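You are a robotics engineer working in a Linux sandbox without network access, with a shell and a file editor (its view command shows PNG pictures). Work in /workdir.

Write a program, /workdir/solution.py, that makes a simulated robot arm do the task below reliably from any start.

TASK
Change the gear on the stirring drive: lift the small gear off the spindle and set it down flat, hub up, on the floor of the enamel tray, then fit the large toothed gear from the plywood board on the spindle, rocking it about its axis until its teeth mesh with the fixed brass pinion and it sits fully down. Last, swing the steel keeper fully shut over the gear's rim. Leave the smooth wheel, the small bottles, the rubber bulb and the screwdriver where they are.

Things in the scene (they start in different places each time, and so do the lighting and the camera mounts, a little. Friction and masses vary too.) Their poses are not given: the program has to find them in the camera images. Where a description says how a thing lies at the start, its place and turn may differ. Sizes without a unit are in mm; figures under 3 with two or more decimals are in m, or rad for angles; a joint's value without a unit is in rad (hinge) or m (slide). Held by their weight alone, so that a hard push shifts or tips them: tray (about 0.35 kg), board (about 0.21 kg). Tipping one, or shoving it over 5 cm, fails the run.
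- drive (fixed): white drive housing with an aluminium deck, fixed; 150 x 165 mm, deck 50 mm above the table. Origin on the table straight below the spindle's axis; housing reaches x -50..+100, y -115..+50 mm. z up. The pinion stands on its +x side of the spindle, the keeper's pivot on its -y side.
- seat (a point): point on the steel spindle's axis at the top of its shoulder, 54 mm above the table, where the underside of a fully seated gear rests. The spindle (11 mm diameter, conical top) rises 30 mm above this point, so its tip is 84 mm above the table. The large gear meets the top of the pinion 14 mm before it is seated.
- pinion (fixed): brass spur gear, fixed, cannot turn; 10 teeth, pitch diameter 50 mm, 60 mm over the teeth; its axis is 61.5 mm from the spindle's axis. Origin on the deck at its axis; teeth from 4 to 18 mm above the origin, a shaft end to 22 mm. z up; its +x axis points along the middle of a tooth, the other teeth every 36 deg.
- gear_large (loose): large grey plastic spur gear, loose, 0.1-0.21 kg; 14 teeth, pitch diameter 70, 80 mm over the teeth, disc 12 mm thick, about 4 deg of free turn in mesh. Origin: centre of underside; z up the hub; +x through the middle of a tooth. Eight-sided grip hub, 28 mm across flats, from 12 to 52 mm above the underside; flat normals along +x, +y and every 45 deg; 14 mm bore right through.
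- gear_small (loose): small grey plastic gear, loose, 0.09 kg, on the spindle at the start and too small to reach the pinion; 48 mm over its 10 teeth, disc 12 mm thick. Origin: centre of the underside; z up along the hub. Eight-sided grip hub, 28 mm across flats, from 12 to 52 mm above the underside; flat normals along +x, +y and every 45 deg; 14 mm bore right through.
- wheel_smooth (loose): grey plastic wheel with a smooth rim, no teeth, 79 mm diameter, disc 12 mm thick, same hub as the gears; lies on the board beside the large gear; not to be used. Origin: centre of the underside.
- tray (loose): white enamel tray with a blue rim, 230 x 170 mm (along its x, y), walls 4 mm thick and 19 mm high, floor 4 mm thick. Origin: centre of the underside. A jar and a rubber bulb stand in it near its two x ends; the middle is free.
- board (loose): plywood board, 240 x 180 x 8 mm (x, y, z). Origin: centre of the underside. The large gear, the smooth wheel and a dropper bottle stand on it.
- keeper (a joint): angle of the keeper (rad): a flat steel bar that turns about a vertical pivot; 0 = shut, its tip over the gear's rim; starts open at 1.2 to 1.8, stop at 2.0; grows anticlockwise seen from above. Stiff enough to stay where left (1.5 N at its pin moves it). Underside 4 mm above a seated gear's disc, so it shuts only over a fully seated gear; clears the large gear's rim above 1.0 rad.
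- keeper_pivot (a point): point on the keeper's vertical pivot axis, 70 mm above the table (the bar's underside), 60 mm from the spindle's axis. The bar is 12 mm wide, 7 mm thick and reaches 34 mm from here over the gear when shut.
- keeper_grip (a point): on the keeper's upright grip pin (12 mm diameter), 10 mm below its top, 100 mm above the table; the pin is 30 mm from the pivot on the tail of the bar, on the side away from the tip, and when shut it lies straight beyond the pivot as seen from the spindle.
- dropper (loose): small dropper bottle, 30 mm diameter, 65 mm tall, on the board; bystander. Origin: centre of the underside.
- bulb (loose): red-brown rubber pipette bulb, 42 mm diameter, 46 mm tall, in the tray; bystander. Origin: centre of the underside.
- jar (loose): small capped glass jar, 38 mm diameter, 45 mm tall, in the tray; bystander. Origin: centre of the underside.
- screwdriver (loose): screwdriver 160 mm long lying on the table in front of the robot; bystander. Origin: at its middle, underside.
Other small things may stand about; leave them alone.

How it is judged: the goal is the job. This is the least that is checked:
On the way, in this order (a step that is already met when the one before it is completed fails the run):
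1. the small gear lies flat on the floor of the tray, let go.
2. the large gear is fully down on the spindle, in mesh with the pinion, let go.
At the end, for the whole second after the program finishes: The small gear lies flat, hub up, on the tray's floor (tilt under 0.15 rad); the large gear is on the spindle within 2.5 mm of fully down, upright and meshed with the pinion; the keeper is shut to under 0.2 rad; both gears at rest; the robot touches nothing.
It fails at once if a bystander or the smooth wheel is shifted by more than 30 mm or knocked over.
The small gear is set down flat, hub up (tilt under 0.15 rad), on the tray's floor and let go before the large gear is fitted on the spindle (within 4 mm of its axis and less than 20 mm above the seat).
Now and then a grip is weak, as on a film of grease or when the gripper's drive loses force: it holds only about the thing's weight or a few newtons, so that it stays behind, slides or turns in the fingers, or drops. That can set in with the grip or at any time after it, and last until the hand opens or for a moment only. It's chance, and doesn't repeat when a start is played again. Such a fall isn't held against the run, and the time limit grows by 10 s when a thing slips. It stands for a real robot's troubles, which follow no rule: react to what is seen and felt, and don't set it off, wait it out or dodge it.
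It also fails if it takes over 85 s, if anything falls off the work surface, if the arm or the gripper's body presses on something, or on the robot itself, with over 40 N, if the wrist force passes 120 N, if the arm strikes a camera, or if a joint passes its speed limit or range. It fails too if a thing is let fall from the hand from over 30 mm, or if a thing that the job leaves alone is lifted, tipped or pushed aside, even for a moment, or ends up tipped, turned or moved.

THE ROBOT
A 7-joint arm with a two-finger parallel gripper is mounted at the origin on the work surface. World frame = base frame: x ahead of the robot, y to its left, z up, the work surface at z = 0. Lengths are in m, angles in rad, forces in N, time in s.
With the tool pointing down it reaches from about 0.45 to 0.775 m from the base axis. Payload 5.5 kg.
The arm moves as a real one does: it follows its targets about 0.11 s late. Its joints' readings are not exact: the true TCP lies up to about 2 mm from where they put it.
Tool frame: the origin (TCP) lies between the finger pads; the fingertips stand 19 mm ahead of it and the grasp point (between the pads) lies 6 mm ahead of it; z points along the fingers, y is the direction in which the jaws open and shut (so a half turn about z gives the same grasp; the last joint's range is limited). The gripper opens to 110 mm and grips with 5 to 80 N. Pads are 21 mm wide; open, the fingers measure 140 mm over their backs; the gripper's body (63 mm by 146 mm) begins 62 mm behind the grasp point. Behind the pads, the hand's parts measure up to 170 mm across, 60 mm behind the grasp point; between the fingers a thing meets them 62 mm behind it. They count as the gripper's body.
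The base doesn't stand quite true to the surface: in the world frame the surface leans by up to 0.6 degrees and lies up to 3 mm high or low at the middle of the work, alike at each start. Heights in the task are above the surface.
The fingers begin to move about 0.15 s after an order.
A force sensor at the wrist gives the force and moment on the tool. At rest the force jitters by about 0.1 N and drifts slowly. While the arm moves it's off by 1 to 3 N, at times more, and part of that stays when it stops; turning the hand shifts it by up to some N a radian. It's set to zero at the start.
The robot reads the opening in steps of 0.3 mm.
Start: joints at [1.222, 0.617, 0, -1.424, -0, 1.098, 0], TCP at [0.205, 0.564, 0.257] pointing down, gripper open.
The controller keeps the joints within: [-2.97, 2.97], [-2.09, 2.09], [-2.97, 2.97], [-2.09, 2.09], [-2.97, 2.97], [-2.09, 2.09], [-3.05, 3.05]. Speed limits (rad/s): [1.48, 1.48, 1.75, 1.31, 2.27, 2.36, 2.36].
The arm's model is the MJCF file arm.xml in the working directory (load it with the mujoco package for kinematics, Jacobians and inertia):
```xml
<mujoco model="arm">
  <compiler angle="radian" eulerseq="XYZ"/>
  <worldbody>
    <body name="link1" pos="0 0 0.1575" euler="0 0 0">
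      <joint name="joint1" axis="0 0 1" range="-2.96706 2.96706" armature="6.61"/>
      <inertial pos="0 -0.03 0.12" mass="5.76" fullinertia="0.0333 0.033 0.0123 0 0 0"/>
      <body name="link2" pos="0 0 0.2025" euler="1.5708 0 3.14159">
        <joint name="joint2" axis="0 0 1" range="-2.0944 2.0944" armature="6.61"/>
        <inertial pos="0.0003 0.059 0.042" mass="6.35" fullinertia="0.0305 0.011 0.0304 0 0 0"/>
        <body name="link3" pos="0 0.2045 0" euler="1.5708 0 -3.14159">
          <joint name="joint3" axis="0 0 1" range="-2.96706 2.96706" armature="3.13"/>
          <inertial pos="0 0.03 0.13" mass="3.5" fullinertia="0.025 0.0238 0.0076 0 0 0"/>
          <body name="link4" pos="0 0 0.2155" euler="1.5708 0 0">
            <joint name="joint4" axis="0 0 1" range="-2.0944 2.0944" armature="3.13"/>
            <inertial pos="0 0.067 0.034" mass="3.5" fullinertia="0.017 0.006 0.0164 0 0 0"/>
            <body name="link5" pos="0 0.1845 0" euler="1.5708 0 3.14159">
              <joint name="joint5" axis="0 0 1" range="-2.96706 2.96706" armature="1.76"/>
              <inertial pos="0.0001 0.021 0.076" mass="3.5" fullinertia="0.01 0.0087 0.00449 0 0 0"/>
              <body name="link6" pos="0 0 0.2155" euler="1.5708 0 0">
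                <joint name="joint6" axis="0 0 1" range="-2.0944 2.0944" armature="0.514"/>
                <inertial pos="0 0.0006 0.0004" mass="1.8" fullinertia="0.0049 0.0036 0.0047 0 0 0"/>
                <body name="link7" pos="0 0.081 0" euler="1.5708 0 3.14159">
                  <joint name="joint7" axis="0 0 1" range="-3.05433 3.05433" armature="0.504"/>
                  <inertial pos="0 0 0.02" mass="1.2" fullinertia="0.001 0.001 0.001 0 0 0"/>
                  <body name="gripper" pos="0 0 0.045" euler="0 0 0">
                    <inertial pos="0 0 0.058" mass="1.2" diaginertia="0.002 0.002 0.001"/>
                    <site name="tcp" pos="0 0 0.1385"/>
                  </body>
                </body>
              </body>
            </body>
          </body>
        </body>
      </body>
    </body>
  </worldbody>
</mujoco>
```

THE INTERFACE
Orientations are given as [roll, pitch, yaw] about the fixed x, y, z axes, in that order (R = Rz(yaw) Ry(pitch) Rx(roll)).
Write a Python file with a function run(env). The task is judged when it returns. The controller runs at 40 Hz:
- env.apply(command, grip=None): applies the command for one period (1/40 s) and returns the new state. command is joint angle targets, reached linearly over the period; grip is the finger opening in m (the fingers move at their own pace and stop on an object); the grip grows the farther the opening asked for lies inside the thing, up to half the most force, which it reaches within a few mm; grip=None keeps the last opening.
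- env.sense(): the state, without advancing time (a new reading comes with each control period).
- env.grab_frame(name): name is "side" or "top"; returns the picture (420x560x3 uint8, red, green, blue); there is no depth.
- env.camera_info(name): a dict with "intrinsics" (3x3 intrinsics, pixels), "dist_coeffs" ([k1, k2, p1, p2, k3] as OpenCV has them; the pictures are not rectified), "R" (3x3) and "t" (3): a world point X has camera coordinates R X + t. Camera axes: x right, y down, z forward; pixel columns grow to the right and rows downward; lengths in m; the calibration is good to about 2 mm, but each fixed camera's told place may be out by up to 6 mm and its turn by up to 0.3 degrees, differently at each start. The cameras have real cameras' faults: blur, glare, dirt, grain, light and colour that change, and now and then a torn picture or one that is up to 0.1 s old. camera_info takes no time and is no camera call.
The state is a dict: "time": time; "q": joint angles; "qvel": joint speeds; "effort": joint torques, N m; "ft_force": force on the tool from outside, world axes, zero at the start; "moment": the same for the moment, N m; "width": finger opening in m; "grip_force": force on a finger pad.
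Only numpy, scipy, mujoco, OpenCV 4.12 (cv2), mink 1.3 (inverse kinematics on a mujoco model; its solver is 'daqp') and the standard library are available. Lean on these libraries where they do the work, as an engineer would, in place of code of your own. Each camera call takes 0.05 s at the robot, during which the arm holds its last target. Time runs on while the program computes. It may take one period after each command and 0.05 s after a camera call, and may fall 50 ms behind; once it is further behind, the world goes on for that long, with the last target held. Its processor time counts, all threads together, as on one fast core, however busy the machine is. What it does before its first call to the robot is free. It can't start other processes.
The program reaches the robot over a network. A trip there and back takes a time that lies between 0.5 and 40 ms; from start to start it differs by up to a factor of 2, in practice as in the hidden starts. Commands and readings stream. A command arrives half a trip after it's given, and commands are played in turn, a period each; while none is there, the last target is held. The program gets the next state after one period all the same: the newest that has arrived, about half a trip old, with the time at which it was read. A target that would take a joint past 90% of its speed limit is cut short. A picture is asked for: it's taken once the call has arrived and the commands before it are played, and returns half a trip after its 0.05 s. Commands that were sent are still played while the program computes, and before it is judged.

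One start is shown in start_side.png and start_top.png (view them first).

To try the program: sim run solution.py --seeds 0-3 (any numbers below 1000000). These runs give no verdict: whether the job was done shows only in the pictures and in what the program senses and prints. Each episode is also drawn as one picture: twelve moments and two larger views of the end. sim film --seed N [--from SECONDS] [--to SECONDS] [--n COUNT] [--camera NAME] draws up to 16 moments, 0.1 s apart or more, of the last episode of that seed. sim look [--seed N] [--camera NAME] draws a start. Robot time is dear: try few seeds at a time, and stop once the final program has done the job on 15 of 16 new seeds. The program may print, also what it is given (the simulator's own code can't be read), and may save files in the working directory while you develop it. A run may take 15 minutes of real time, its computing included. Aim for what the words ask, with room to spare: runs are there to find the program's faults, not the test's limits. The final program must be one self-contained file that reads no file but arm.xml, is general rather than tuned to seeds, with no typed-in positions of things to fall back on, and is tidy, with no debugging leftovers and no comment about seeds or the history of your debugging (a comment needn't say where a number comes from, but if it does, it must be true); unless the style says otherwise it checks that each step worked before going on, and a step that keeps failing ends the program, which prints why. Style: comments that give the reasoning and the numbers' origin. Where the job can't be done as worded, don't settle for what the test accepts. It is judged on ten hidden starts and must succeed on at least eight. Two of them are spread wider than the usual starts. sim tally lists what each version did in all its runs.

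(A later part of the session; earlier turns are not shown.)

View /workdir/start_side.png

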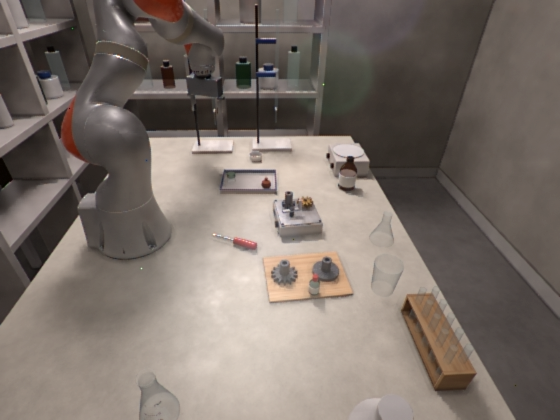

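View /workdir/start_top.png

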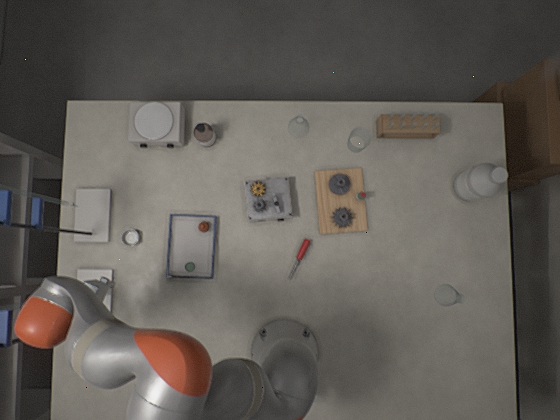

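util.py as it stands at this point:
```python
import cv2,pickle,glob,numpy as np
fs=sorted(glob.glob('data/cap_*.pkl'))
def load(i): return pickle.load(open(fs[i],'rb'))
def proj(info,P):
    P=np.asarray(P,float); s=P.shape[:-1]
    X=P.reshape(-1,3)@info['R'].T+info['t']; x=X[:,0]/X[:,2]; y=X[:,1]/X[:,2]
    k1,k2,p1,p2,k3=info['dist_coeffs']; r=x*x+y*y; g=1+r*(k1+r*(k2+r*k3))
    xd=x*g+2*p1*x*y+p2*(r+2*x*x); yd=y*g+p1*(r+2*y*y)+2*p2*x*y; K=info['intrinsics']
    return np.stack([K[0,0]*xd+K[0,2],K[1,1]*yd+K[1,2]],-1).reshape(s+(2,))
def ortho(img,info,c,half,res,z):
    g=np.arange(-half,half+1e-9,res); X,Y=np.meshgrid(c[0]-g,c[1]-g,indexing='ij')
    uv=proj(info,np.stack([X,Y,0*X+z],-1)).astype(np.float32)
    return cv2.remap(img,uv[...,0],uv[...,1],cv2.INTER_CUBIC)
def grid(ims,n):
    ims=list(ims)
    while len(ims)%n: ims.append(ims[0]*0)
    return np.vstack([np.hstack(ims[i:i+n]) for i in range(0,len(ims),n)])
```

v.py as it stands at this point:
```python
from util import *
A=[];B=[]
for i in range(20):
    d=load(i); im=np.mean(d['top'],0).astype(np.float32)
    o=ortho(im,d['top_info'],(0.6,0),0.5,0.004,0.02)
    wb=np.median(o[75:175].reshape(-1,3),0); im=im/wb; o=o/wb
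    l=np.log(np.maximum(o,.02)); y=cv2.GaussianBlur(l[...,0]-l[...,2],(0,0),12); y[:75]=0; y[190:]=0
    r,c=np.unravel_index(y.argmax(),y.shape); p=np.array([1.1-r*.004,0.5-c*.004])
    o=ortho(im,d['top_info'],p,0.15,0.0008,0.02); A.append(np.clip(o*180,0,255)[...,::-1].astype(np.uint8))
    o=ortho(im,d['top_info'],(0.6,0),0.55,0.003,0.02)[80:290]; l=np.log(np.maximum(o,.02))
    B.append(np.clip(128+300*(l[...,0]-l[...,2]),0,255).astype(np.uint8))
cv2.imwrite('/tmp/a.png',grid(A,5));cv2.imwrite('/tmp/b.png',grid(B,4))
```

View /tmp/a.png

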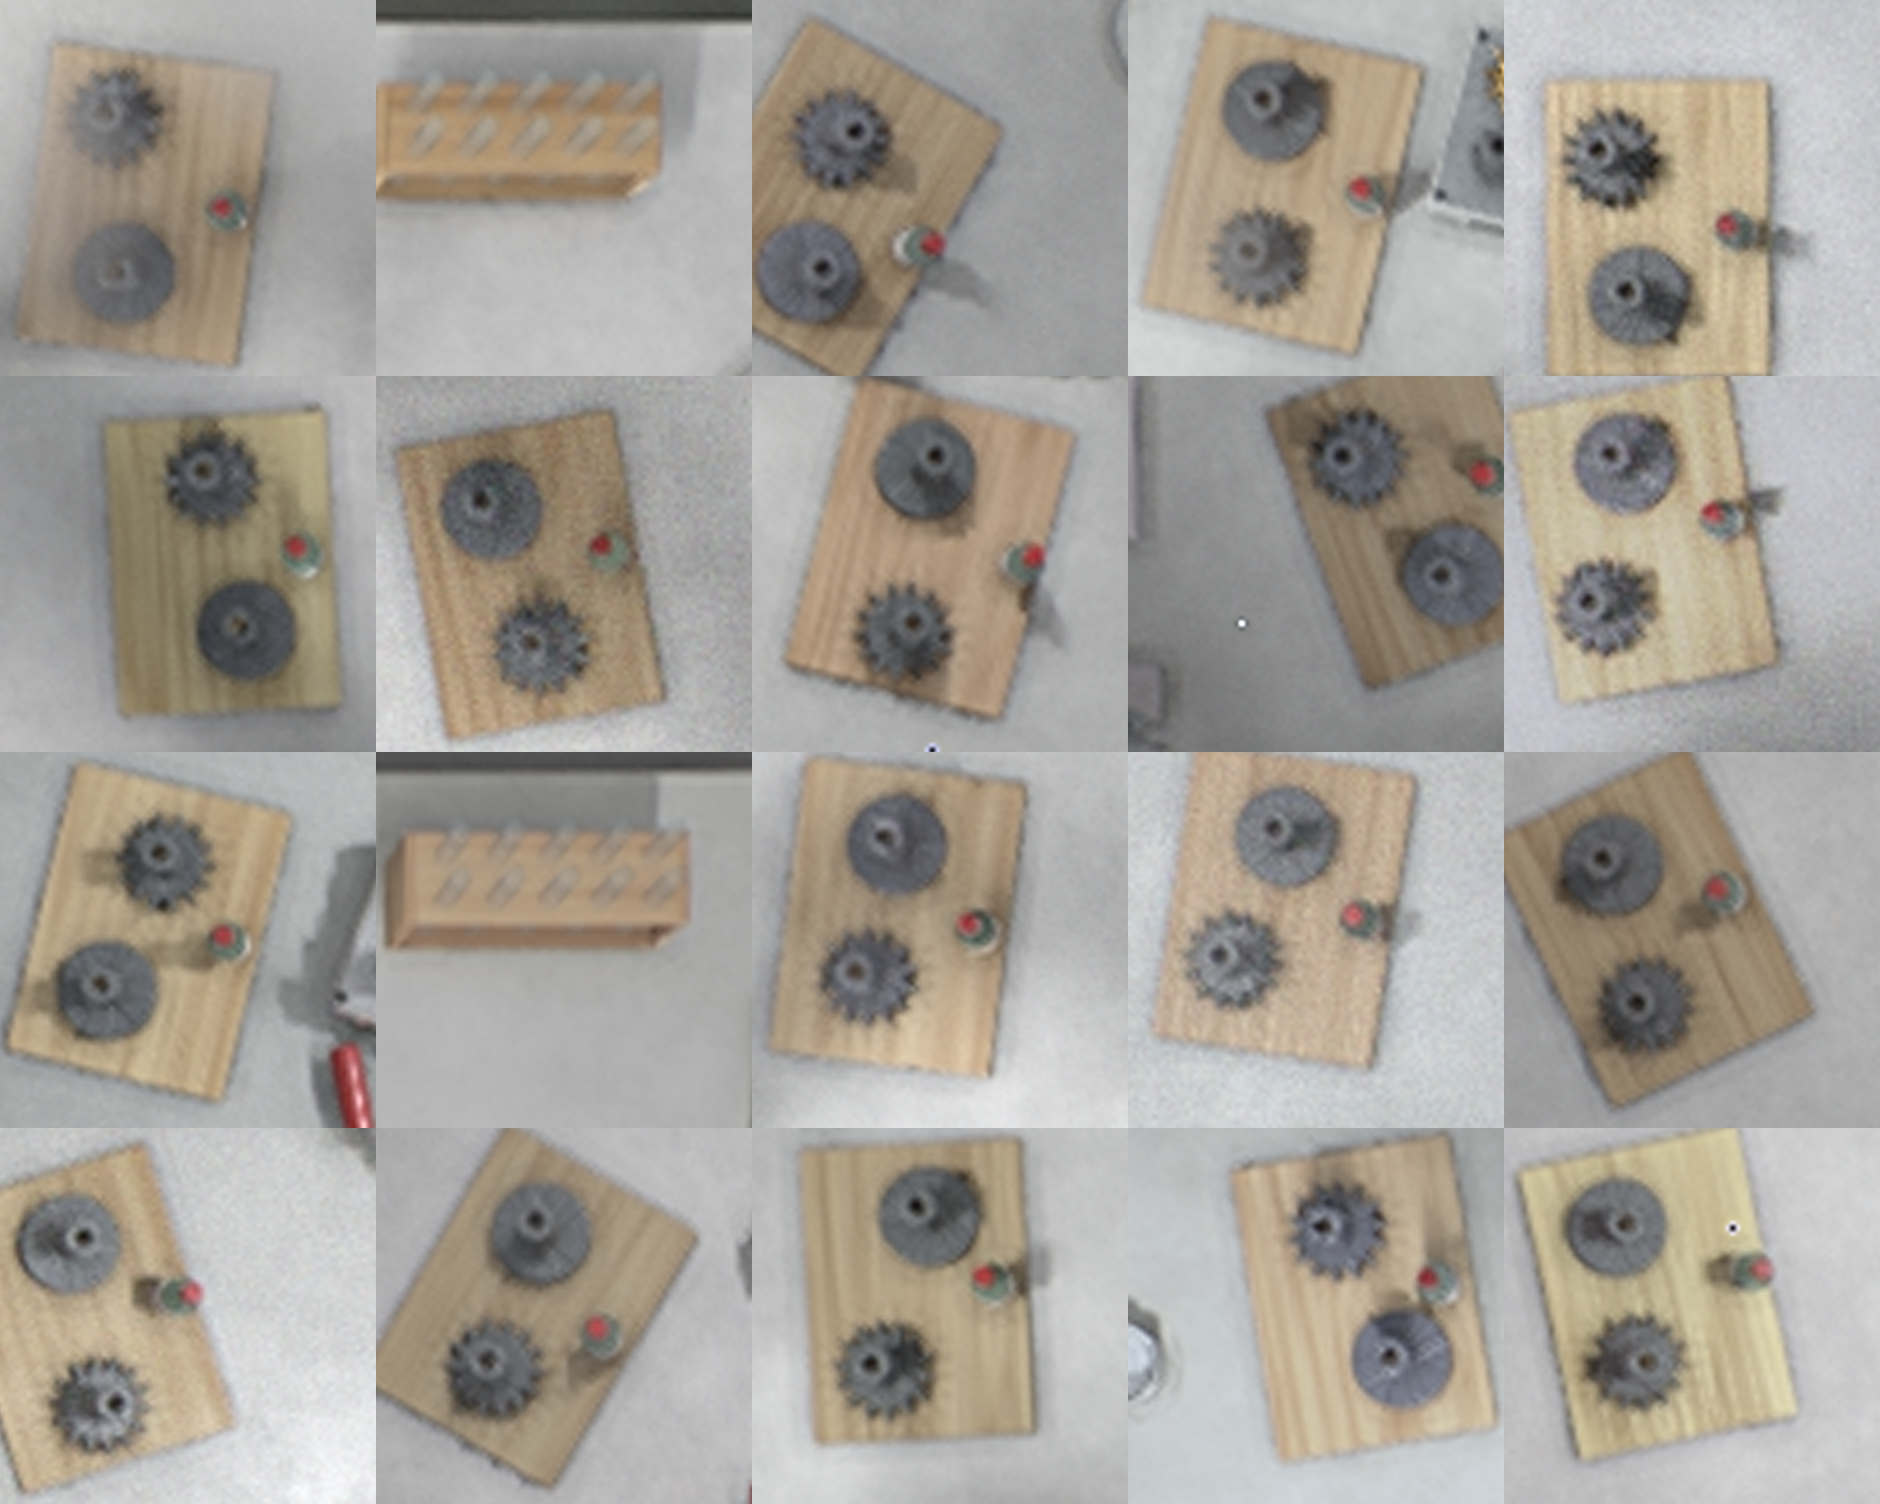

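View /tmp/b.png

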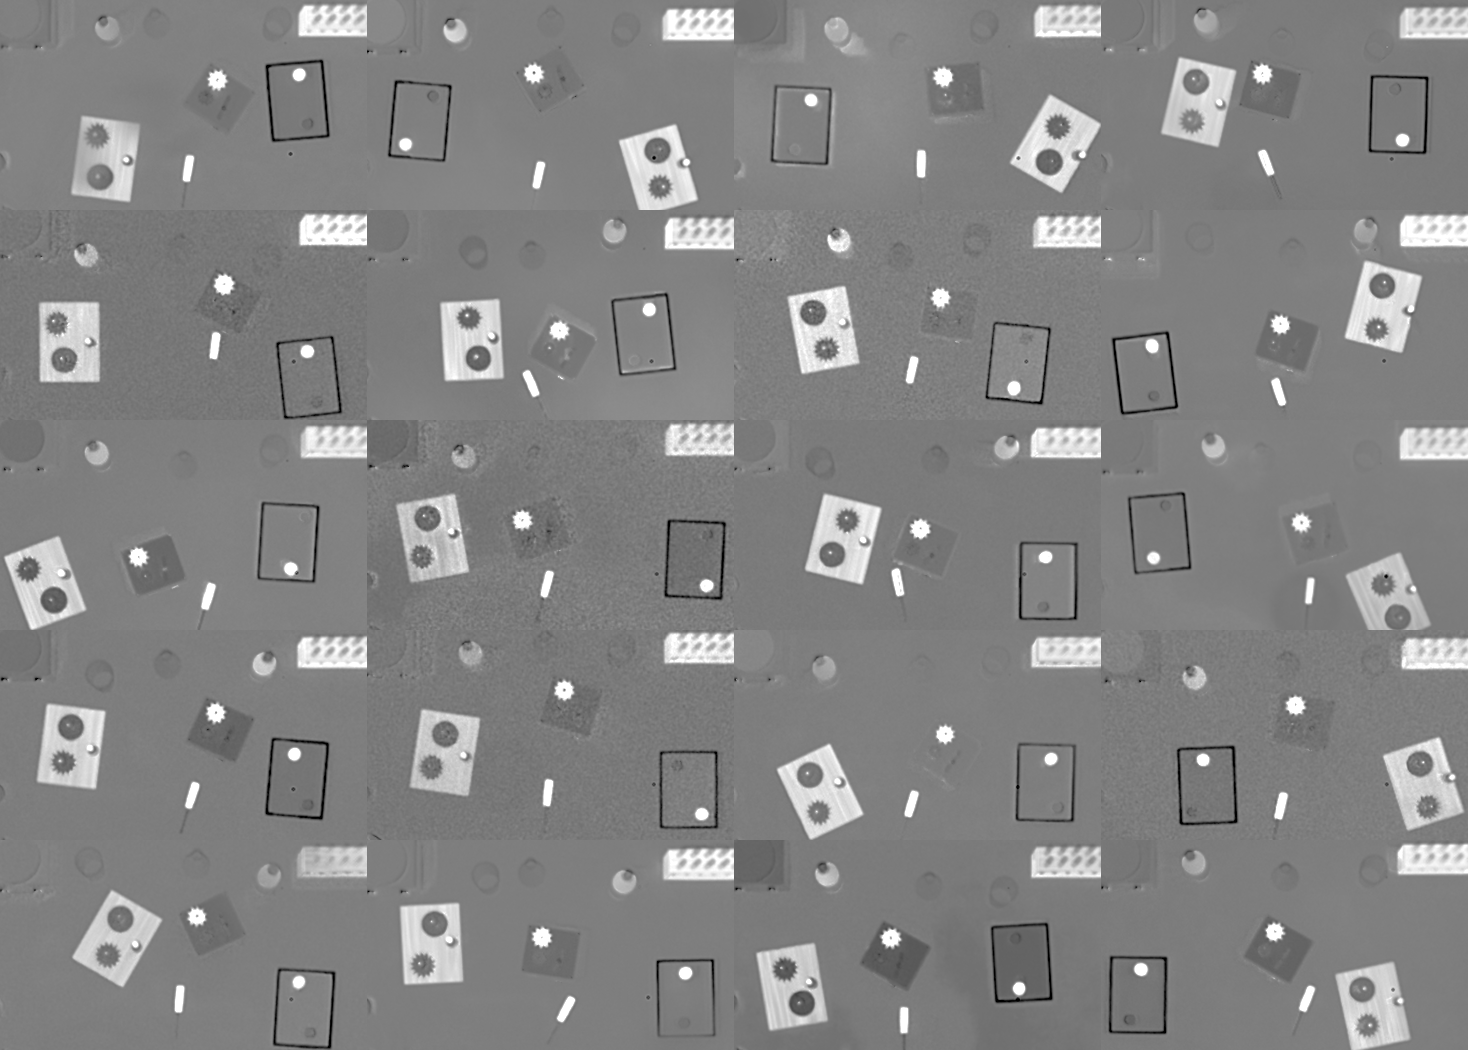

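```bash
cd /workdir; cat > percep.py <<'E'
import cv2
import numpy as np
from scipy.ndimage import map_coordinates
from scipy.optimize import minimize

class Failure(Exception): pass
DECK_Z=.05; SEAT_Z=.054; DISC=.012; HUB_TOP=.052; BOARD_Z=.008; TRAY_RIM_Z=.021
PINION_XY=np.array([.0615,0]); PINION_TOP=.068; PIVOT_XY=np.array([0,-.06])
BOARD_HALF=np.array([.12,.09]); TRAY_HALF=np.array([.115,.085])
SCREWS=np.array([[-.042,.042],[.092,.042],[-.042,-.107],[.092,-.107]])
#BEGIN
def rot(angle):
    c, s = np.cos(angle), np.sin(angle)
    return np.array([[c, -s], [s, c]])


def unit(angle):
    return np.stack([np.cos(angle), np.sin(angle)], -1)


def wrap(angle, period):
    """The equivalent of `angle` nearest to zero."""
    return (angle + period / 2) % period - period / 2


def ring(radius, count):
    return radius * unit(np.arange(count) * 2 * np.pi / count)


def to_world(pose, points):
    return np.asarray(points) @ rot(pose[2]).T + pose[:2]


def to_local(pose, points):
    return (np.asarray(points) - pose[:2]) @ rot(pose[2])


def maximise(score, start, steps):
    """Local maximum of `score`; `steps` gives each variable's scale."""
    start, steps = np.asarray(start, float), np.asarray(steps, float)
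    simplex = np.vstack([np.zeros(len(start)), np.eye(len(start))])
    best = minimize(lambda u: -score(start + u * steps), simplex[0], method="Nelder-Mead",
                    options=dict(initial_simplex=simplex, xatol=0.03, fatol=np.inf, maxfev=200))
    return start + best.x * steps, -best.fun


class Picture:
    """Several frames of a still scene, merged, and sampled at world points."""

    def __init__(self, frames, info):
        self.info = info
        stack = np.array(frames, np.float32)
        # The exposure flickers: level it. Dropping each pixel's extremes removes torn frames.
        level = stack[:, ::4, ::4].mean(axis=(1, 2), keepdims=True)
        stack *= level.mean(axis=0) / level
        rgb = (stack.sum(0) - stack.max(0) - stack.min(0)) / (len(frames) - 2)
        # Stuck pixels are in every frame; the lens blurs all real detail, so only they stand
        # far outside the range of their eight neighbours.
        around = np.ones((3, 3), np.uint8)
        around[1, 1] = 0
        stuck = ((rgb > cv2.dilate(rgb, around) + 50) | (rgb < 0.4 * cv2.erode(rgb, around) - 5))
        rgb = np.where(stuck.any(axis=2, keepdims=True), cv2.medianBlur(rgb, 3), rgb) + 4
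        # Logarithms turn the light's strength and tint into offsets, which contrasts cancel.
        self.light = np.log(rgb.mean(axis=2))
        self.warm = np.log(rgb[..., 0] / rgb[..., 2])
        self.red = np.log(rgb[..., 0] / rgb[..., 1])

    def pixels(self, xy, z):
        """Pixel columns and rows of world points (OpenCV's lens model, on whole arrays)."""
        xy, R, K = np.asarray(xy), self.info["R"], self.info["intrinsics"]
        cam = xy @ R[:, :2].T + np.asarray(z)[..., None] * R[:, 2] + self.info["t"]
        x, y = cam[..., 0] / cam[..., 2], cam[..., 1] / cam[..., 2]
        k1, k2, p1, p2, k3 = self.info["dist_coeffs"]
        r2 = x * x + y * y
        gain = 1 + r2 * (k1 + r2 * (k2 + r2 * k3))
        u = x * gain + 2 * p1 * x * y + p2 * (r2 + 2 * x * x)
        v = y * gain + p1 * (r2 + 2 * y * y) + 2 * p2 * x * y
        return K[0, 0] * u + K[0, 2], K[1, 1] * v + K[1, 2]

    def at(self, channel, xy, z):
        u, v = self.pixels(xy, z)
        return map_coordinates(channel, [v, u], order=1, mode="nearest")


def grid(low, high, step):
    axes = [np.arange(a, b + step / 2, step) for a, b in zip(low, high)]
    return np.stack(np.meshgrid(*axes, indexing="ij"), -1)


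def work_area(step):
    """Table points within the arm's reach, with room for the things that overhang it."""
    return grid((0.15, -0.72), (0.96, 0.72), step)


def peaks(score, points, count, apart):
    """The best `count` places of a score map that lie at least `apart` from each other."""
    score, found = score.copy(), []
    for _ in range(count):
        found.append(points[np.unravel_index(score.argmax(), score.shape)])
        score[np.linalg.norm(points - found[-1], axis=-1) < apart] = -np.inf
    return found


def outline(half, grow):
    """Points along the sides of a rectangle, moved outwards by `grow`."""
    along = np.linspace(-0.92, 0.92, 24)
    sides = []
    for sign in (-1, 1):
        sides.append(np.c_[along * half[0], np.full(24, sign * (half[1] + grow))])
        sides.append(np.c_[np.full(24, sign * (half[0] + grow)), along * half[1]])
    return np.vstack(sides)


def find_rectangle(pic, half, z, profile, name):
    """Pose of the rectangle whose edge best shows `profile`: (offset, weight) pairs on warmth."""
    points = np.array([outline(half, offset) for offset, _ in profile])
    weights = np.array([weight for _, weight in profile])

    def contrast(pose):
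        # Saturating it makes a faint edge all round beat a strong edge on two sides.
        return np.tanh(weights @ pic.at(pic.warm, to_world(pose, points), z) / 0.15).mean()

    step, reach = 0.005, 33
    area = work_area(step)
    plan = pic.at(cv2.GaussianBlur(pic.warm, (0, 0), 0.8), area, z)
    plan = np.clip(plan - np.median(plan), -0.3, 0.3)
    guesses = []
    for yaw in np.radians(np.arange(-90, 90, 4)):
        kernel = np.zeros((2 * reach + 1,) * 2, np.float32)
        cells = np.rint(points @ rot(yaw).T / step).astype(int) + reach
        np.add.at(kernel, (cells[..., 0], cells[..., 1]), weights[:, None])
        response = cv2.filter2D(plan, -1, kernel, borderType=cv2.BORDER_CONSTANT)
        guesses.append([*area[np.unravel_index(response.argmax(), response.shape)], yaw])
    guesses.sort(key=contrast, reverse=True)
    fits = [maximise(contrast, guess, (0.003, 0.003, 0.02)) for guess in guesses[:3]]
    pose, quality = max(fits, key=lambda fit: fit[1])
    print(name,round(quality,2),end=' ') #DBG
    if quality < 0.3:
        raise Failure(f"the {name} is not to be seen")
    return pose


def find_board(pic):
    """Plywood is warmer than the table just outside it."""
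    return find_rectangle(pic, BOARD_HALF, BOARD_Z, [(-0.005, 1), (0.005, -1)], "board")


def find_tray(pic):
    """The blue rim is a line colder than both its sides."""
    profile = [(-0.011, 0.5), (-0.002, -1), (0.008, 0.5)]
    return find_rectangle(pic, TRAY_HALF, TRAY_RIM_Z, profile, "tray")


def spot(pic, xy, z, radius):
    """How much darker than a circle around them the points `xy` are."""
    xy = np.asarray(xy)[..., None, :]
    z = np.asarray(z)[..., None]
    around = np.median(pic.at(pic.light, xy + ring(radius, 10), z), axis=-1)
    return around - pic.at(pic.light, xy + ring(0.0015, 4), z).mean(axis=-1)


def teeth(pic, channel, xy, z, radius, count):
    """Strength and phase of the `count`-fold ripple around a pitch circle."""
    angles = np.arange(112) * 2 * np.pi / 112
    circles = np.array([ring(radius + dr, 112) for dr in (-0.002, 0, 0.002)])
    wave = 2 * np.mean(pic.at(channel, xy + circles, z) * np.exp(1j * count * angles))
    return abs(wave), np.angle(wave) / count


def find_drive(pic):
    """Pose of the drive, and the direction of one of the pinion's teeth.

    The brass pinion gives the place. The dark spots around it (four deck screws, the keeper's
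    pivot and the pinion's shaft) tell it from other warm things and give the turn.
    """
    area = work_area(0.003)
    plan = pic.at(pic.warm, area, PINION_TOP)
    plan = np.clip(plan - np.median(plan), 0, 0.8)
    radius = np.linalg.norm(grid((-0.045, -0.045), (0.045, 0.045), 0.003), axis=-1)
    inside, outside = (radius > 0.006) & (radius < 0.024), (radius > 0.032) & (radius < 0.045)
    response = cv2.filter2D(plan, -1, inside / inside.sum() - outside / outside.sum())
    spots = np.vstack([SCREWS, PIVOT_XY, PINION_XY])
    heights = np.array([DECK_Z + 0.001] * 4 + [0.079, 0.072])
    radii = np.array([0.007] * 4 + [0.011, 0.010])[:, None, None]

    def darkness(pose):
        centres = to_world(pose, spots)[:, None]
        around = pic.at(pic.light, centres + radii * ring(1, 10), heights[:, None])
        middle = pic.at(pic.light, centres + ring(0.0015, 4), heights[:, None])
        return np.tanh((np.median(around, axis=1) - middle.mean(axis=1)) / 0.4).mean()

    fits = []
    for pinion in peaks(response, area, 4, 0.04):
        poses = [np.r_[pinion - rot(yaw) @ PINION_XY, yaw] for yaw in np.radians(range(-180, 180, 2))]
        fits.append(maximise(darkness, max(poses, key=darkness), (0.002, 0.002, 0.02)))
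    pose, quality = max(fits, key=lambda fit: fit[1])
    print('drive',np.round([f[1] for f in fits],2),end=' ') #DBG
    if quality < 0.25:
        raise Failure("the drive is not to be seen")
    return pose, teeth(pic, pic.warm, to_world(pose, PINION_XY), PINION_TOP - 0.002, 0.025, 10)[1]


def find_discs(pic, board):
    """(centre of the large gear, direction of one of its teeth, centre of the smooth wheel)."""
    z = BOARD_Z + DISC - 0.003
    places = to_world(board, grid(0.03 - BOARD_HALF, BOARD_HALF - 0.03, 0.004))

    def disc(xy, inner, outer):
        xy = np.asarray(xy)[..., None, :]
        wood = np.sort(pic.at(pic.warm, xy + ring(outer, 28), z), axis=-1)[..., 3:].mean(axis=-1)
        return wood - pic.at(pic.warm, xy + ring(inner, 28), z).mean(axis=-1)

    found = []
    coarse = disc(places, 0.028, 0.045) + disc(places, 0.018, 0.045)
    for guess in peaks(coarse, places, 2, 0.07):
        centre, _ = maximise(lambda xy: sum(disc(xy, r, r + 0.008) for r in (0.028, 0.032, 0.036)),
                             guess, (0.002, 0.002))
        strength, phase = teeth(pic, -pic.warm, centre, z, 0.035, 14)
        found.append((strength / disc(centre, 0.024, 0.046), centre, phase))
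    (plain, wheel, _), (toothed, gear, phase) = sorted(found, key=lambda item: item[0])
    print('teeth %.2f %.2f'%(toothed,plain),end=' ') #DBG
    if toothed < 2 * plain:
        raise Failure("the large gear can't be told from the smooth wheel")
    return gear, phase, wheel
#END
E
cat > v.py <<'E'
from util import *
from percep import *
import time
A=[];S=[]
for i in range(len(fs)):
    d=load(i); t=time.process_time(); print(i,end=' ')
    p=Picture(d['top'],d['top_info']); b=find_board(p); tr=find_tray(p); dr,ph=find_drive(p); g,gp,w=find_discs(p,b)
    sm=maximise(lambda xy: spot(p,xy,.105,.010),dr[:2],(.002,.002))[0]
    gb=maximise(lambda xy: spot(p,xy,.058,.010),g,(.002,.002))[0]
    print('t %.2f'%(time.process_time()-t),np.round(dr,3),'pinion ph %.1f'%np.degrees(wrap(ph-dr[2],np.pi/5)),'bore',np.round(to_local(dr,sm)*1e3,1),np.round((gb-g)*1e3,1),'r %.3f'%np.linalg.norm(g))
    S.append([to_local(dr,maximise(lambda xy: spot(p,xy,.051,.007),s,(.002,.002))[0]) for s in to_world(dr,SCREWS)])
    im=cv2.resize(np.mean(d['top'],0).astype(np.uint8)[...,::-1],None,fx=3,fy=3,interpolation=cv2.INTER_CUBIC)
    def dr_(P,z,c):
        for u,v in zip(*p.pixels(P,z)): cv2.circle(im,(int(u*3+1.5),int(v*3+1.5)),1,c,-1)
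    dr_(to_world(b,outline(BOARD_HALF,0)),.008,(0,0,255)); dr_(to_world(tr,outline(TRAY_HALF,0)),.02,(0,255,0))
    dr_(to_world(dr,SCREWS),.05,(0,255,255)); dr_(g+.04*unit(gp+np.arange(14)*np.pi/7),.02,(0,255,0)); dr_(to_world(dr,PINION_XY)+.03*unit(ph+np.arange(10)*np.pi/5),.068,(255,0,0))
    A.append(im[400:900,370:1320])
print(np.median(S,0)*1e3,np.std(S,0)*1e3)
cv2.imwrite('/tmp/a.png',grid2(A[:8],2))
E
sed -i 's/def grid(/def grid2(/' util.py; python v.py
```

View /tmp/a.png

```text
0 board 0.84 tray 0.97 drive [0.79 0.21 0.18 0.16] teeth 0.12 0.01 t 0.52 [ 0.61  -0.064 -0.577] pinion ph 8.7 bore [-1.   0.8] [ 2.5 -0.3] r 0.567
1 board 0.96 tray 0.92 drive [0.74 0.16 0.27 0.17] teeth 0.14 0.00 t 0.55 [0.628 0.017 0.539] pinion ph -3.6 bore [-1.   2.4] [1.1 0.8] r 0.480
2 board 0.95 tray 0.87 drive [0.8  0.21 0.17 0.15] teeth 0.15 0.01 t 0.50 [ 0.61  -0.08   0.099] pinion ph -11.9 bore [0.8 1.9] [ 1.5 -0.2] r 0.677
3 board 0.93 tray 0.96 drive [0.79 0.23 0.33 0.21] teeth 0.15 0.00 t 0.46 [ 0.622  0.082 -0.266] pinion ph -14.7 bore [-1.6 -0.2] [-0.2  1.6] r 0.616
4 board 0.95 tray 0.92 drive [0.84 0.29 0.31 0.28] teeth 0.14 0.01 t 0.53 [ 0.624 -0.088 -0.493] pinion ph -15.1 bore [-1.2  0.9] [1.9 0.5] r 0.688
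5 board 0.95 tray 0.93 drive [0.78 0.28 0.27 0.25] teeth 0.12 0.00 t 0.49 [ 0.49   0.004 -0.505] pinion ph -12.9 bore [-1.7 -0. ] [ 0.  -0.5] r 0.637
6 board 0.96 tray 0.95 drive [0.83 0.37 0.2  0.2 ] teeth 0.15 0.01 t 0.51 [ 0.579 -0.057 -0.148] pinion ph -6.2 bore [-1.8  1. ] [-2.7 -0.6] r 0.566
7 board 0.96 tray 0.97 drive [0.77 0.29 0.34 0.17] teeth 0.13 0.00 t 0.52 [ 0.504  0.033 -0.334] pinion ph 12.4 bore [-0.9  1. ] [-0.2  1. ] r 0.621
8 board 0.94 tray 0.92 drive [0.81 0.29 0.31 0.12] teeth 0.15 0.00 t 0.51 [0.44  0.112 0.343] pinion ph -5.1 bore [-1.5 -0.3] [-0.7  0.5] r 0.659
9 board 0.91 tray 0.95 drive [0.7  0.27 0.41 0.2 ] teeth 0.14 0.00 t 0.47 [0.546 0.064 0.328] pinion ph 15.9 bore [-1.7  0.5] [0.3 1.6] r 0.635
10 board 0.97 tray 0.91 drive [0.73 0.34 0.46 0.12] teeth 0.12 0.00 t 0.51 [ 0.522  0.017 -0.401] pinion ph -13.1 bore [-0.6 -1.3] [ 0.2 -0.5] r 0.647
11 board 0.85 tray 0.89 drive [0.67 0.23 0.21 0.12] teeth 0.12 0.01 t 0.45 [ 0.537 -0.067  0.289] pinion ph 13.6 bore [-1.8  1.5] [1.2 0.1] r 0.510
12 board 0.94 tray 0.96 drive [0.73 0.1  0.2  0.12] teeth 0.15 0.01 t 0.49 [ 0.598 -0.068 -0.423] pinion ph 11.6 bore [-0.7  0.5] [1.3 0.7] r 0.629
13 board 0.92 tray 0.91 drive [0.78 0.18 0.21 0.2 ] teeth 0.09 0.02 t 0.52 [ 0.661 -0.022 -0.283] pinion ph -17.7 bore [-0.6  1.3] [-0.1 -0.4] r 0.617
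14 board 0.96 tray 0.84 drive [0.79 0.3  0.27 0.17] teeth 0.12 0.01 t 0.52 [ 0.539 -0.049 -0.541] pinion ph -5.6 bore [-0.4  0.2] [ 0.8 -2.4] r 0.471
15 board 0.93 tray 0.96 drive [0.77 0.35 0.24 0.17] teeth 0.12 0.02 t 0.52 [ 0.615 -0.021 -0.173] pinion ph 12.2 bore [-0.8  0.3] [1.4 2.1] r 0.576
16 board 0.93 tray 0.94 drive [0.78 0.1  0.32 0.2 ] teeth 0.14 0.00 t 0.52 [ 0.618 -0.064  0.431] pinion ph 8.4 bore [-0.2  1.7] [ 0.9 -0.5] r 0.611
17 board 0.94 tray 0.74 drive [0.86 0.28 0.21 0.33] teeth 0.17 0.01 t 0.50 [ 0.552  0.037 -0.152] pinion ph 3.9 bore [-1.4  0.4] [0.1 0.7] r 0.661
18 board 0.92 tray 0.94 drive [0.75 0.18 0.17 0.24] teeth 0.14 0.00 t 0.49 [ 0.556  0.109 -0.499] pinion ph 2.9 bore [-0.7 -0.7] [0.2 0.1] r 0.659
19 board 0.92 tray 0.93 drive [0.72 0.14 0.36 0.14] teeth 0.10 0.00 t 0.47 [ 0.575  0.06  -0.526] pinion ph 0.5 bore [ 1.2 -1.9] [1.8 0.9] r 0.432
[[ -40.24154111   39.73607494]
 [  89.97089121   40.07091079]
 [ -40.83343498 -105.05992697]
 [  90.52755103 -105.69031978]] [[0.87837719 0.90170259]
 [0.91317134 0.81000588]
 [0.78955685 0.64935525]
 [0.85894203 0.71735142]]
```

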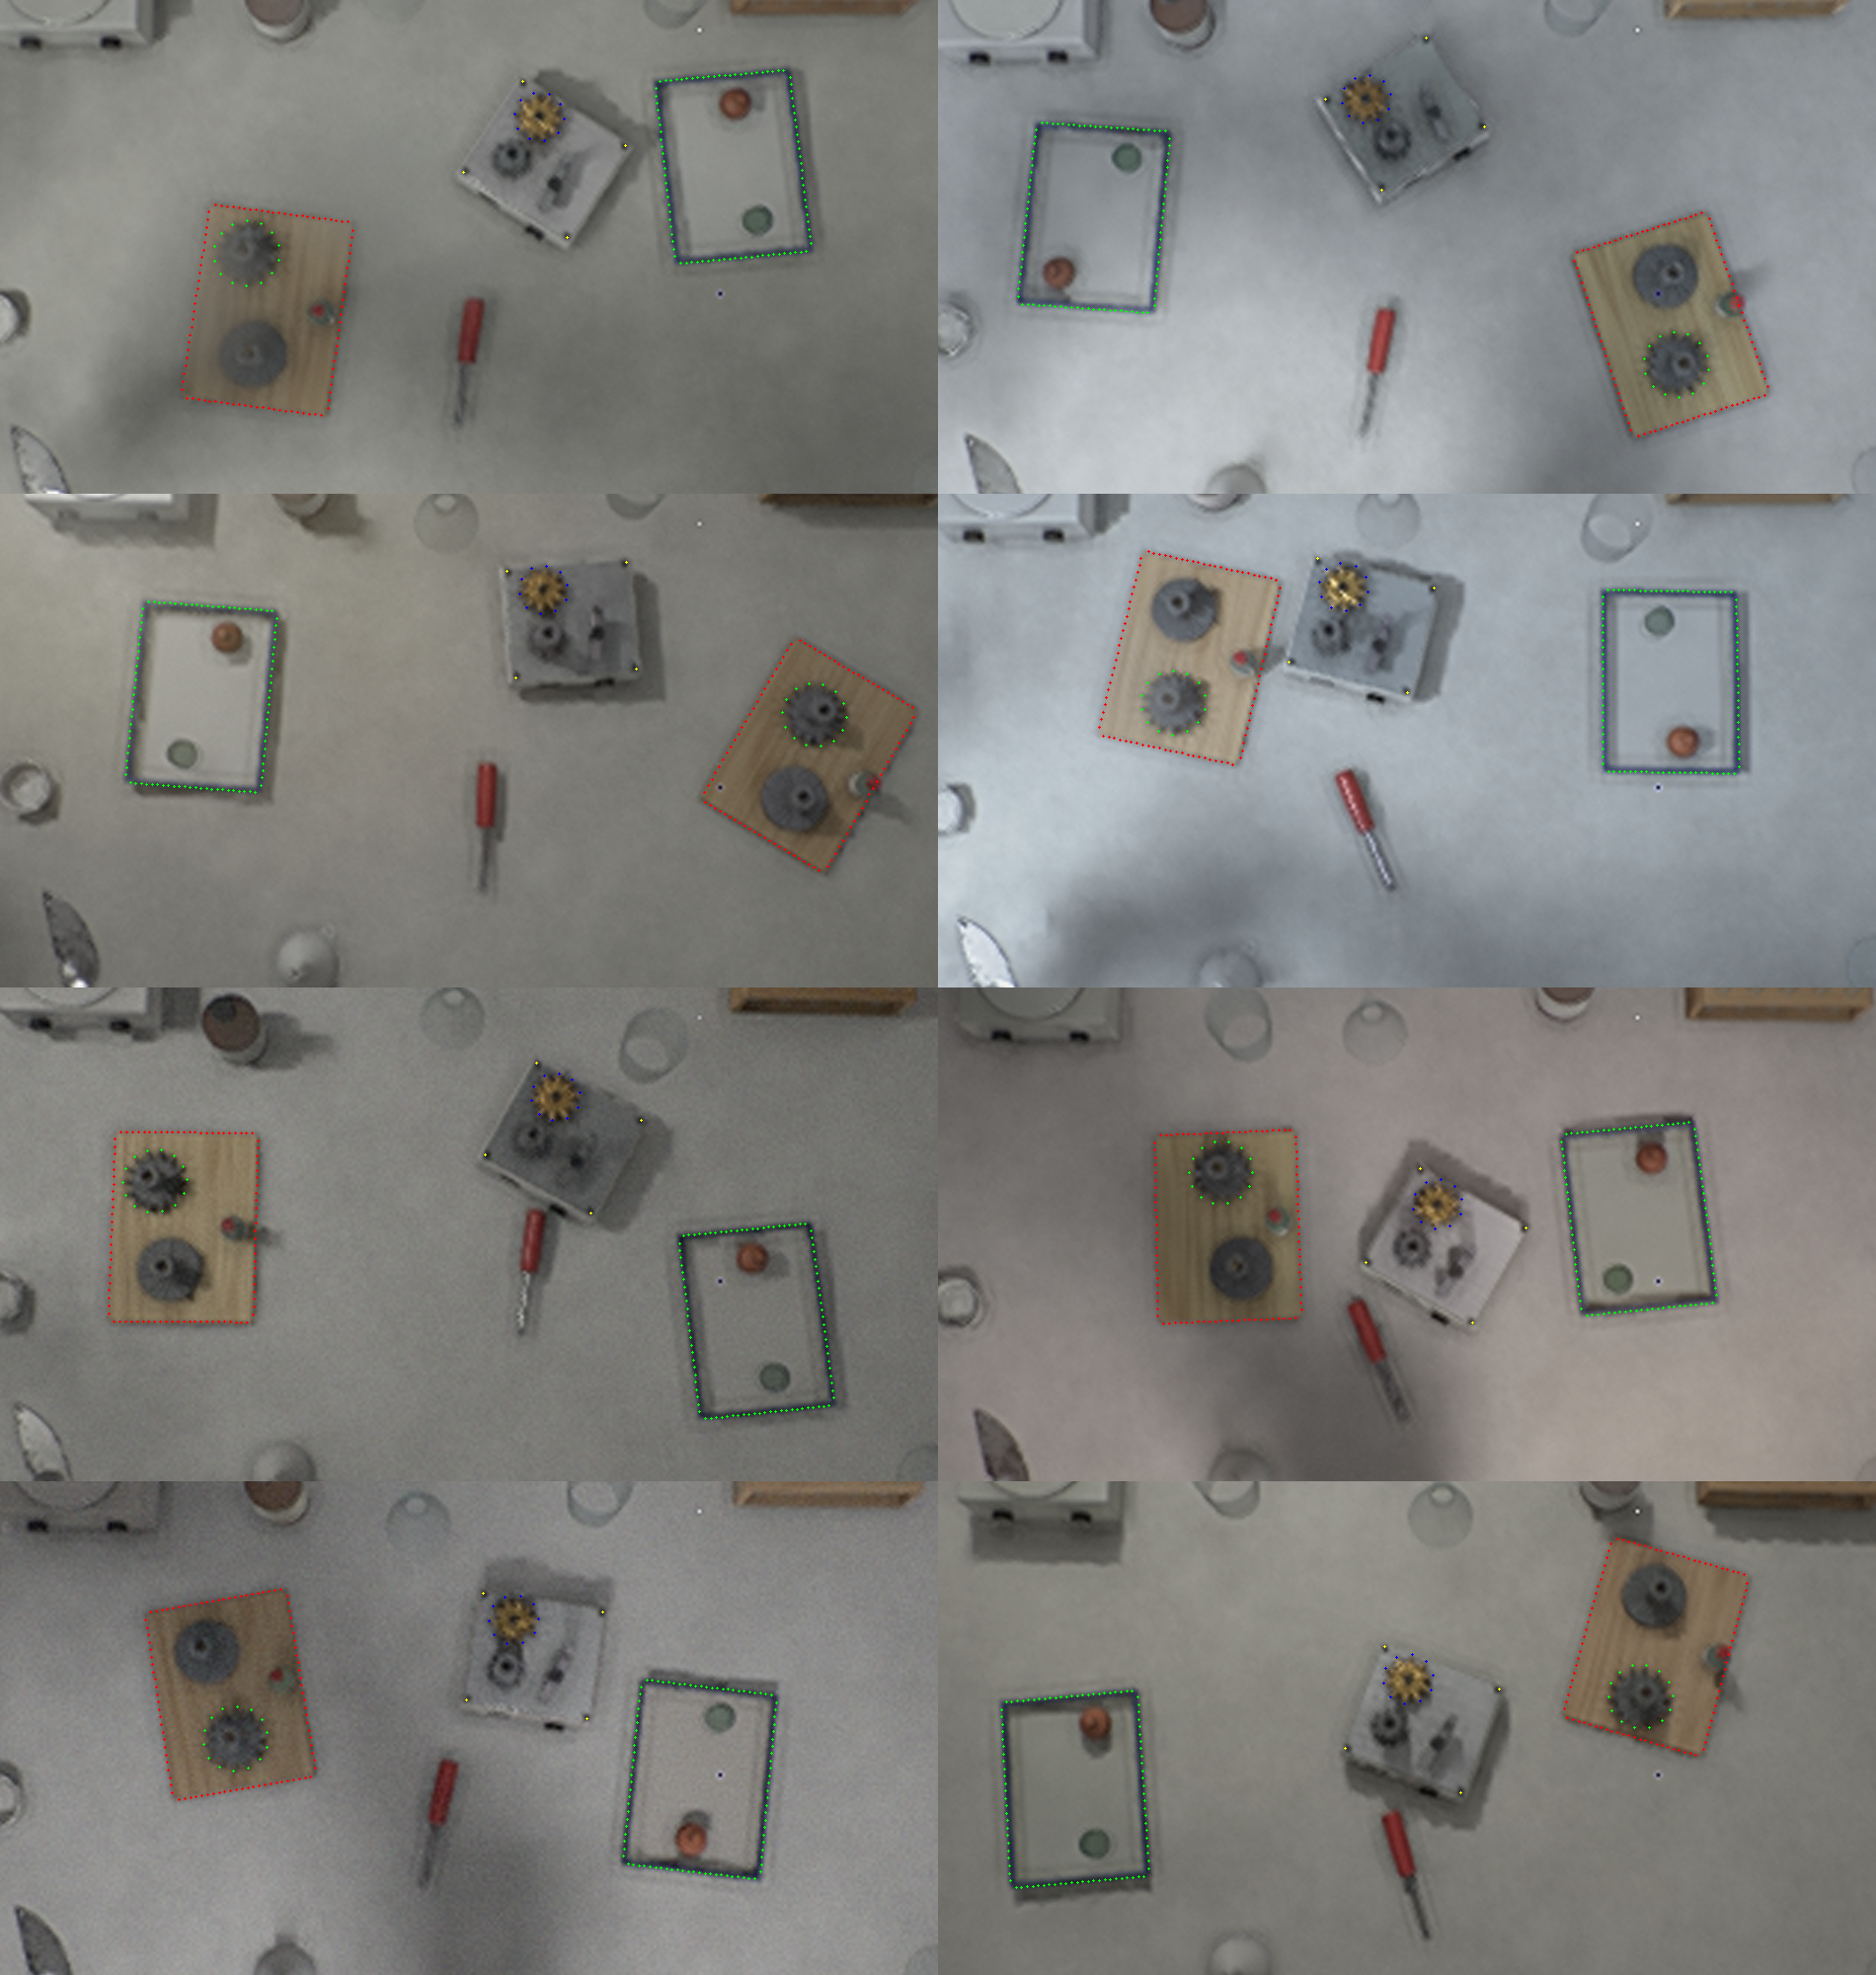

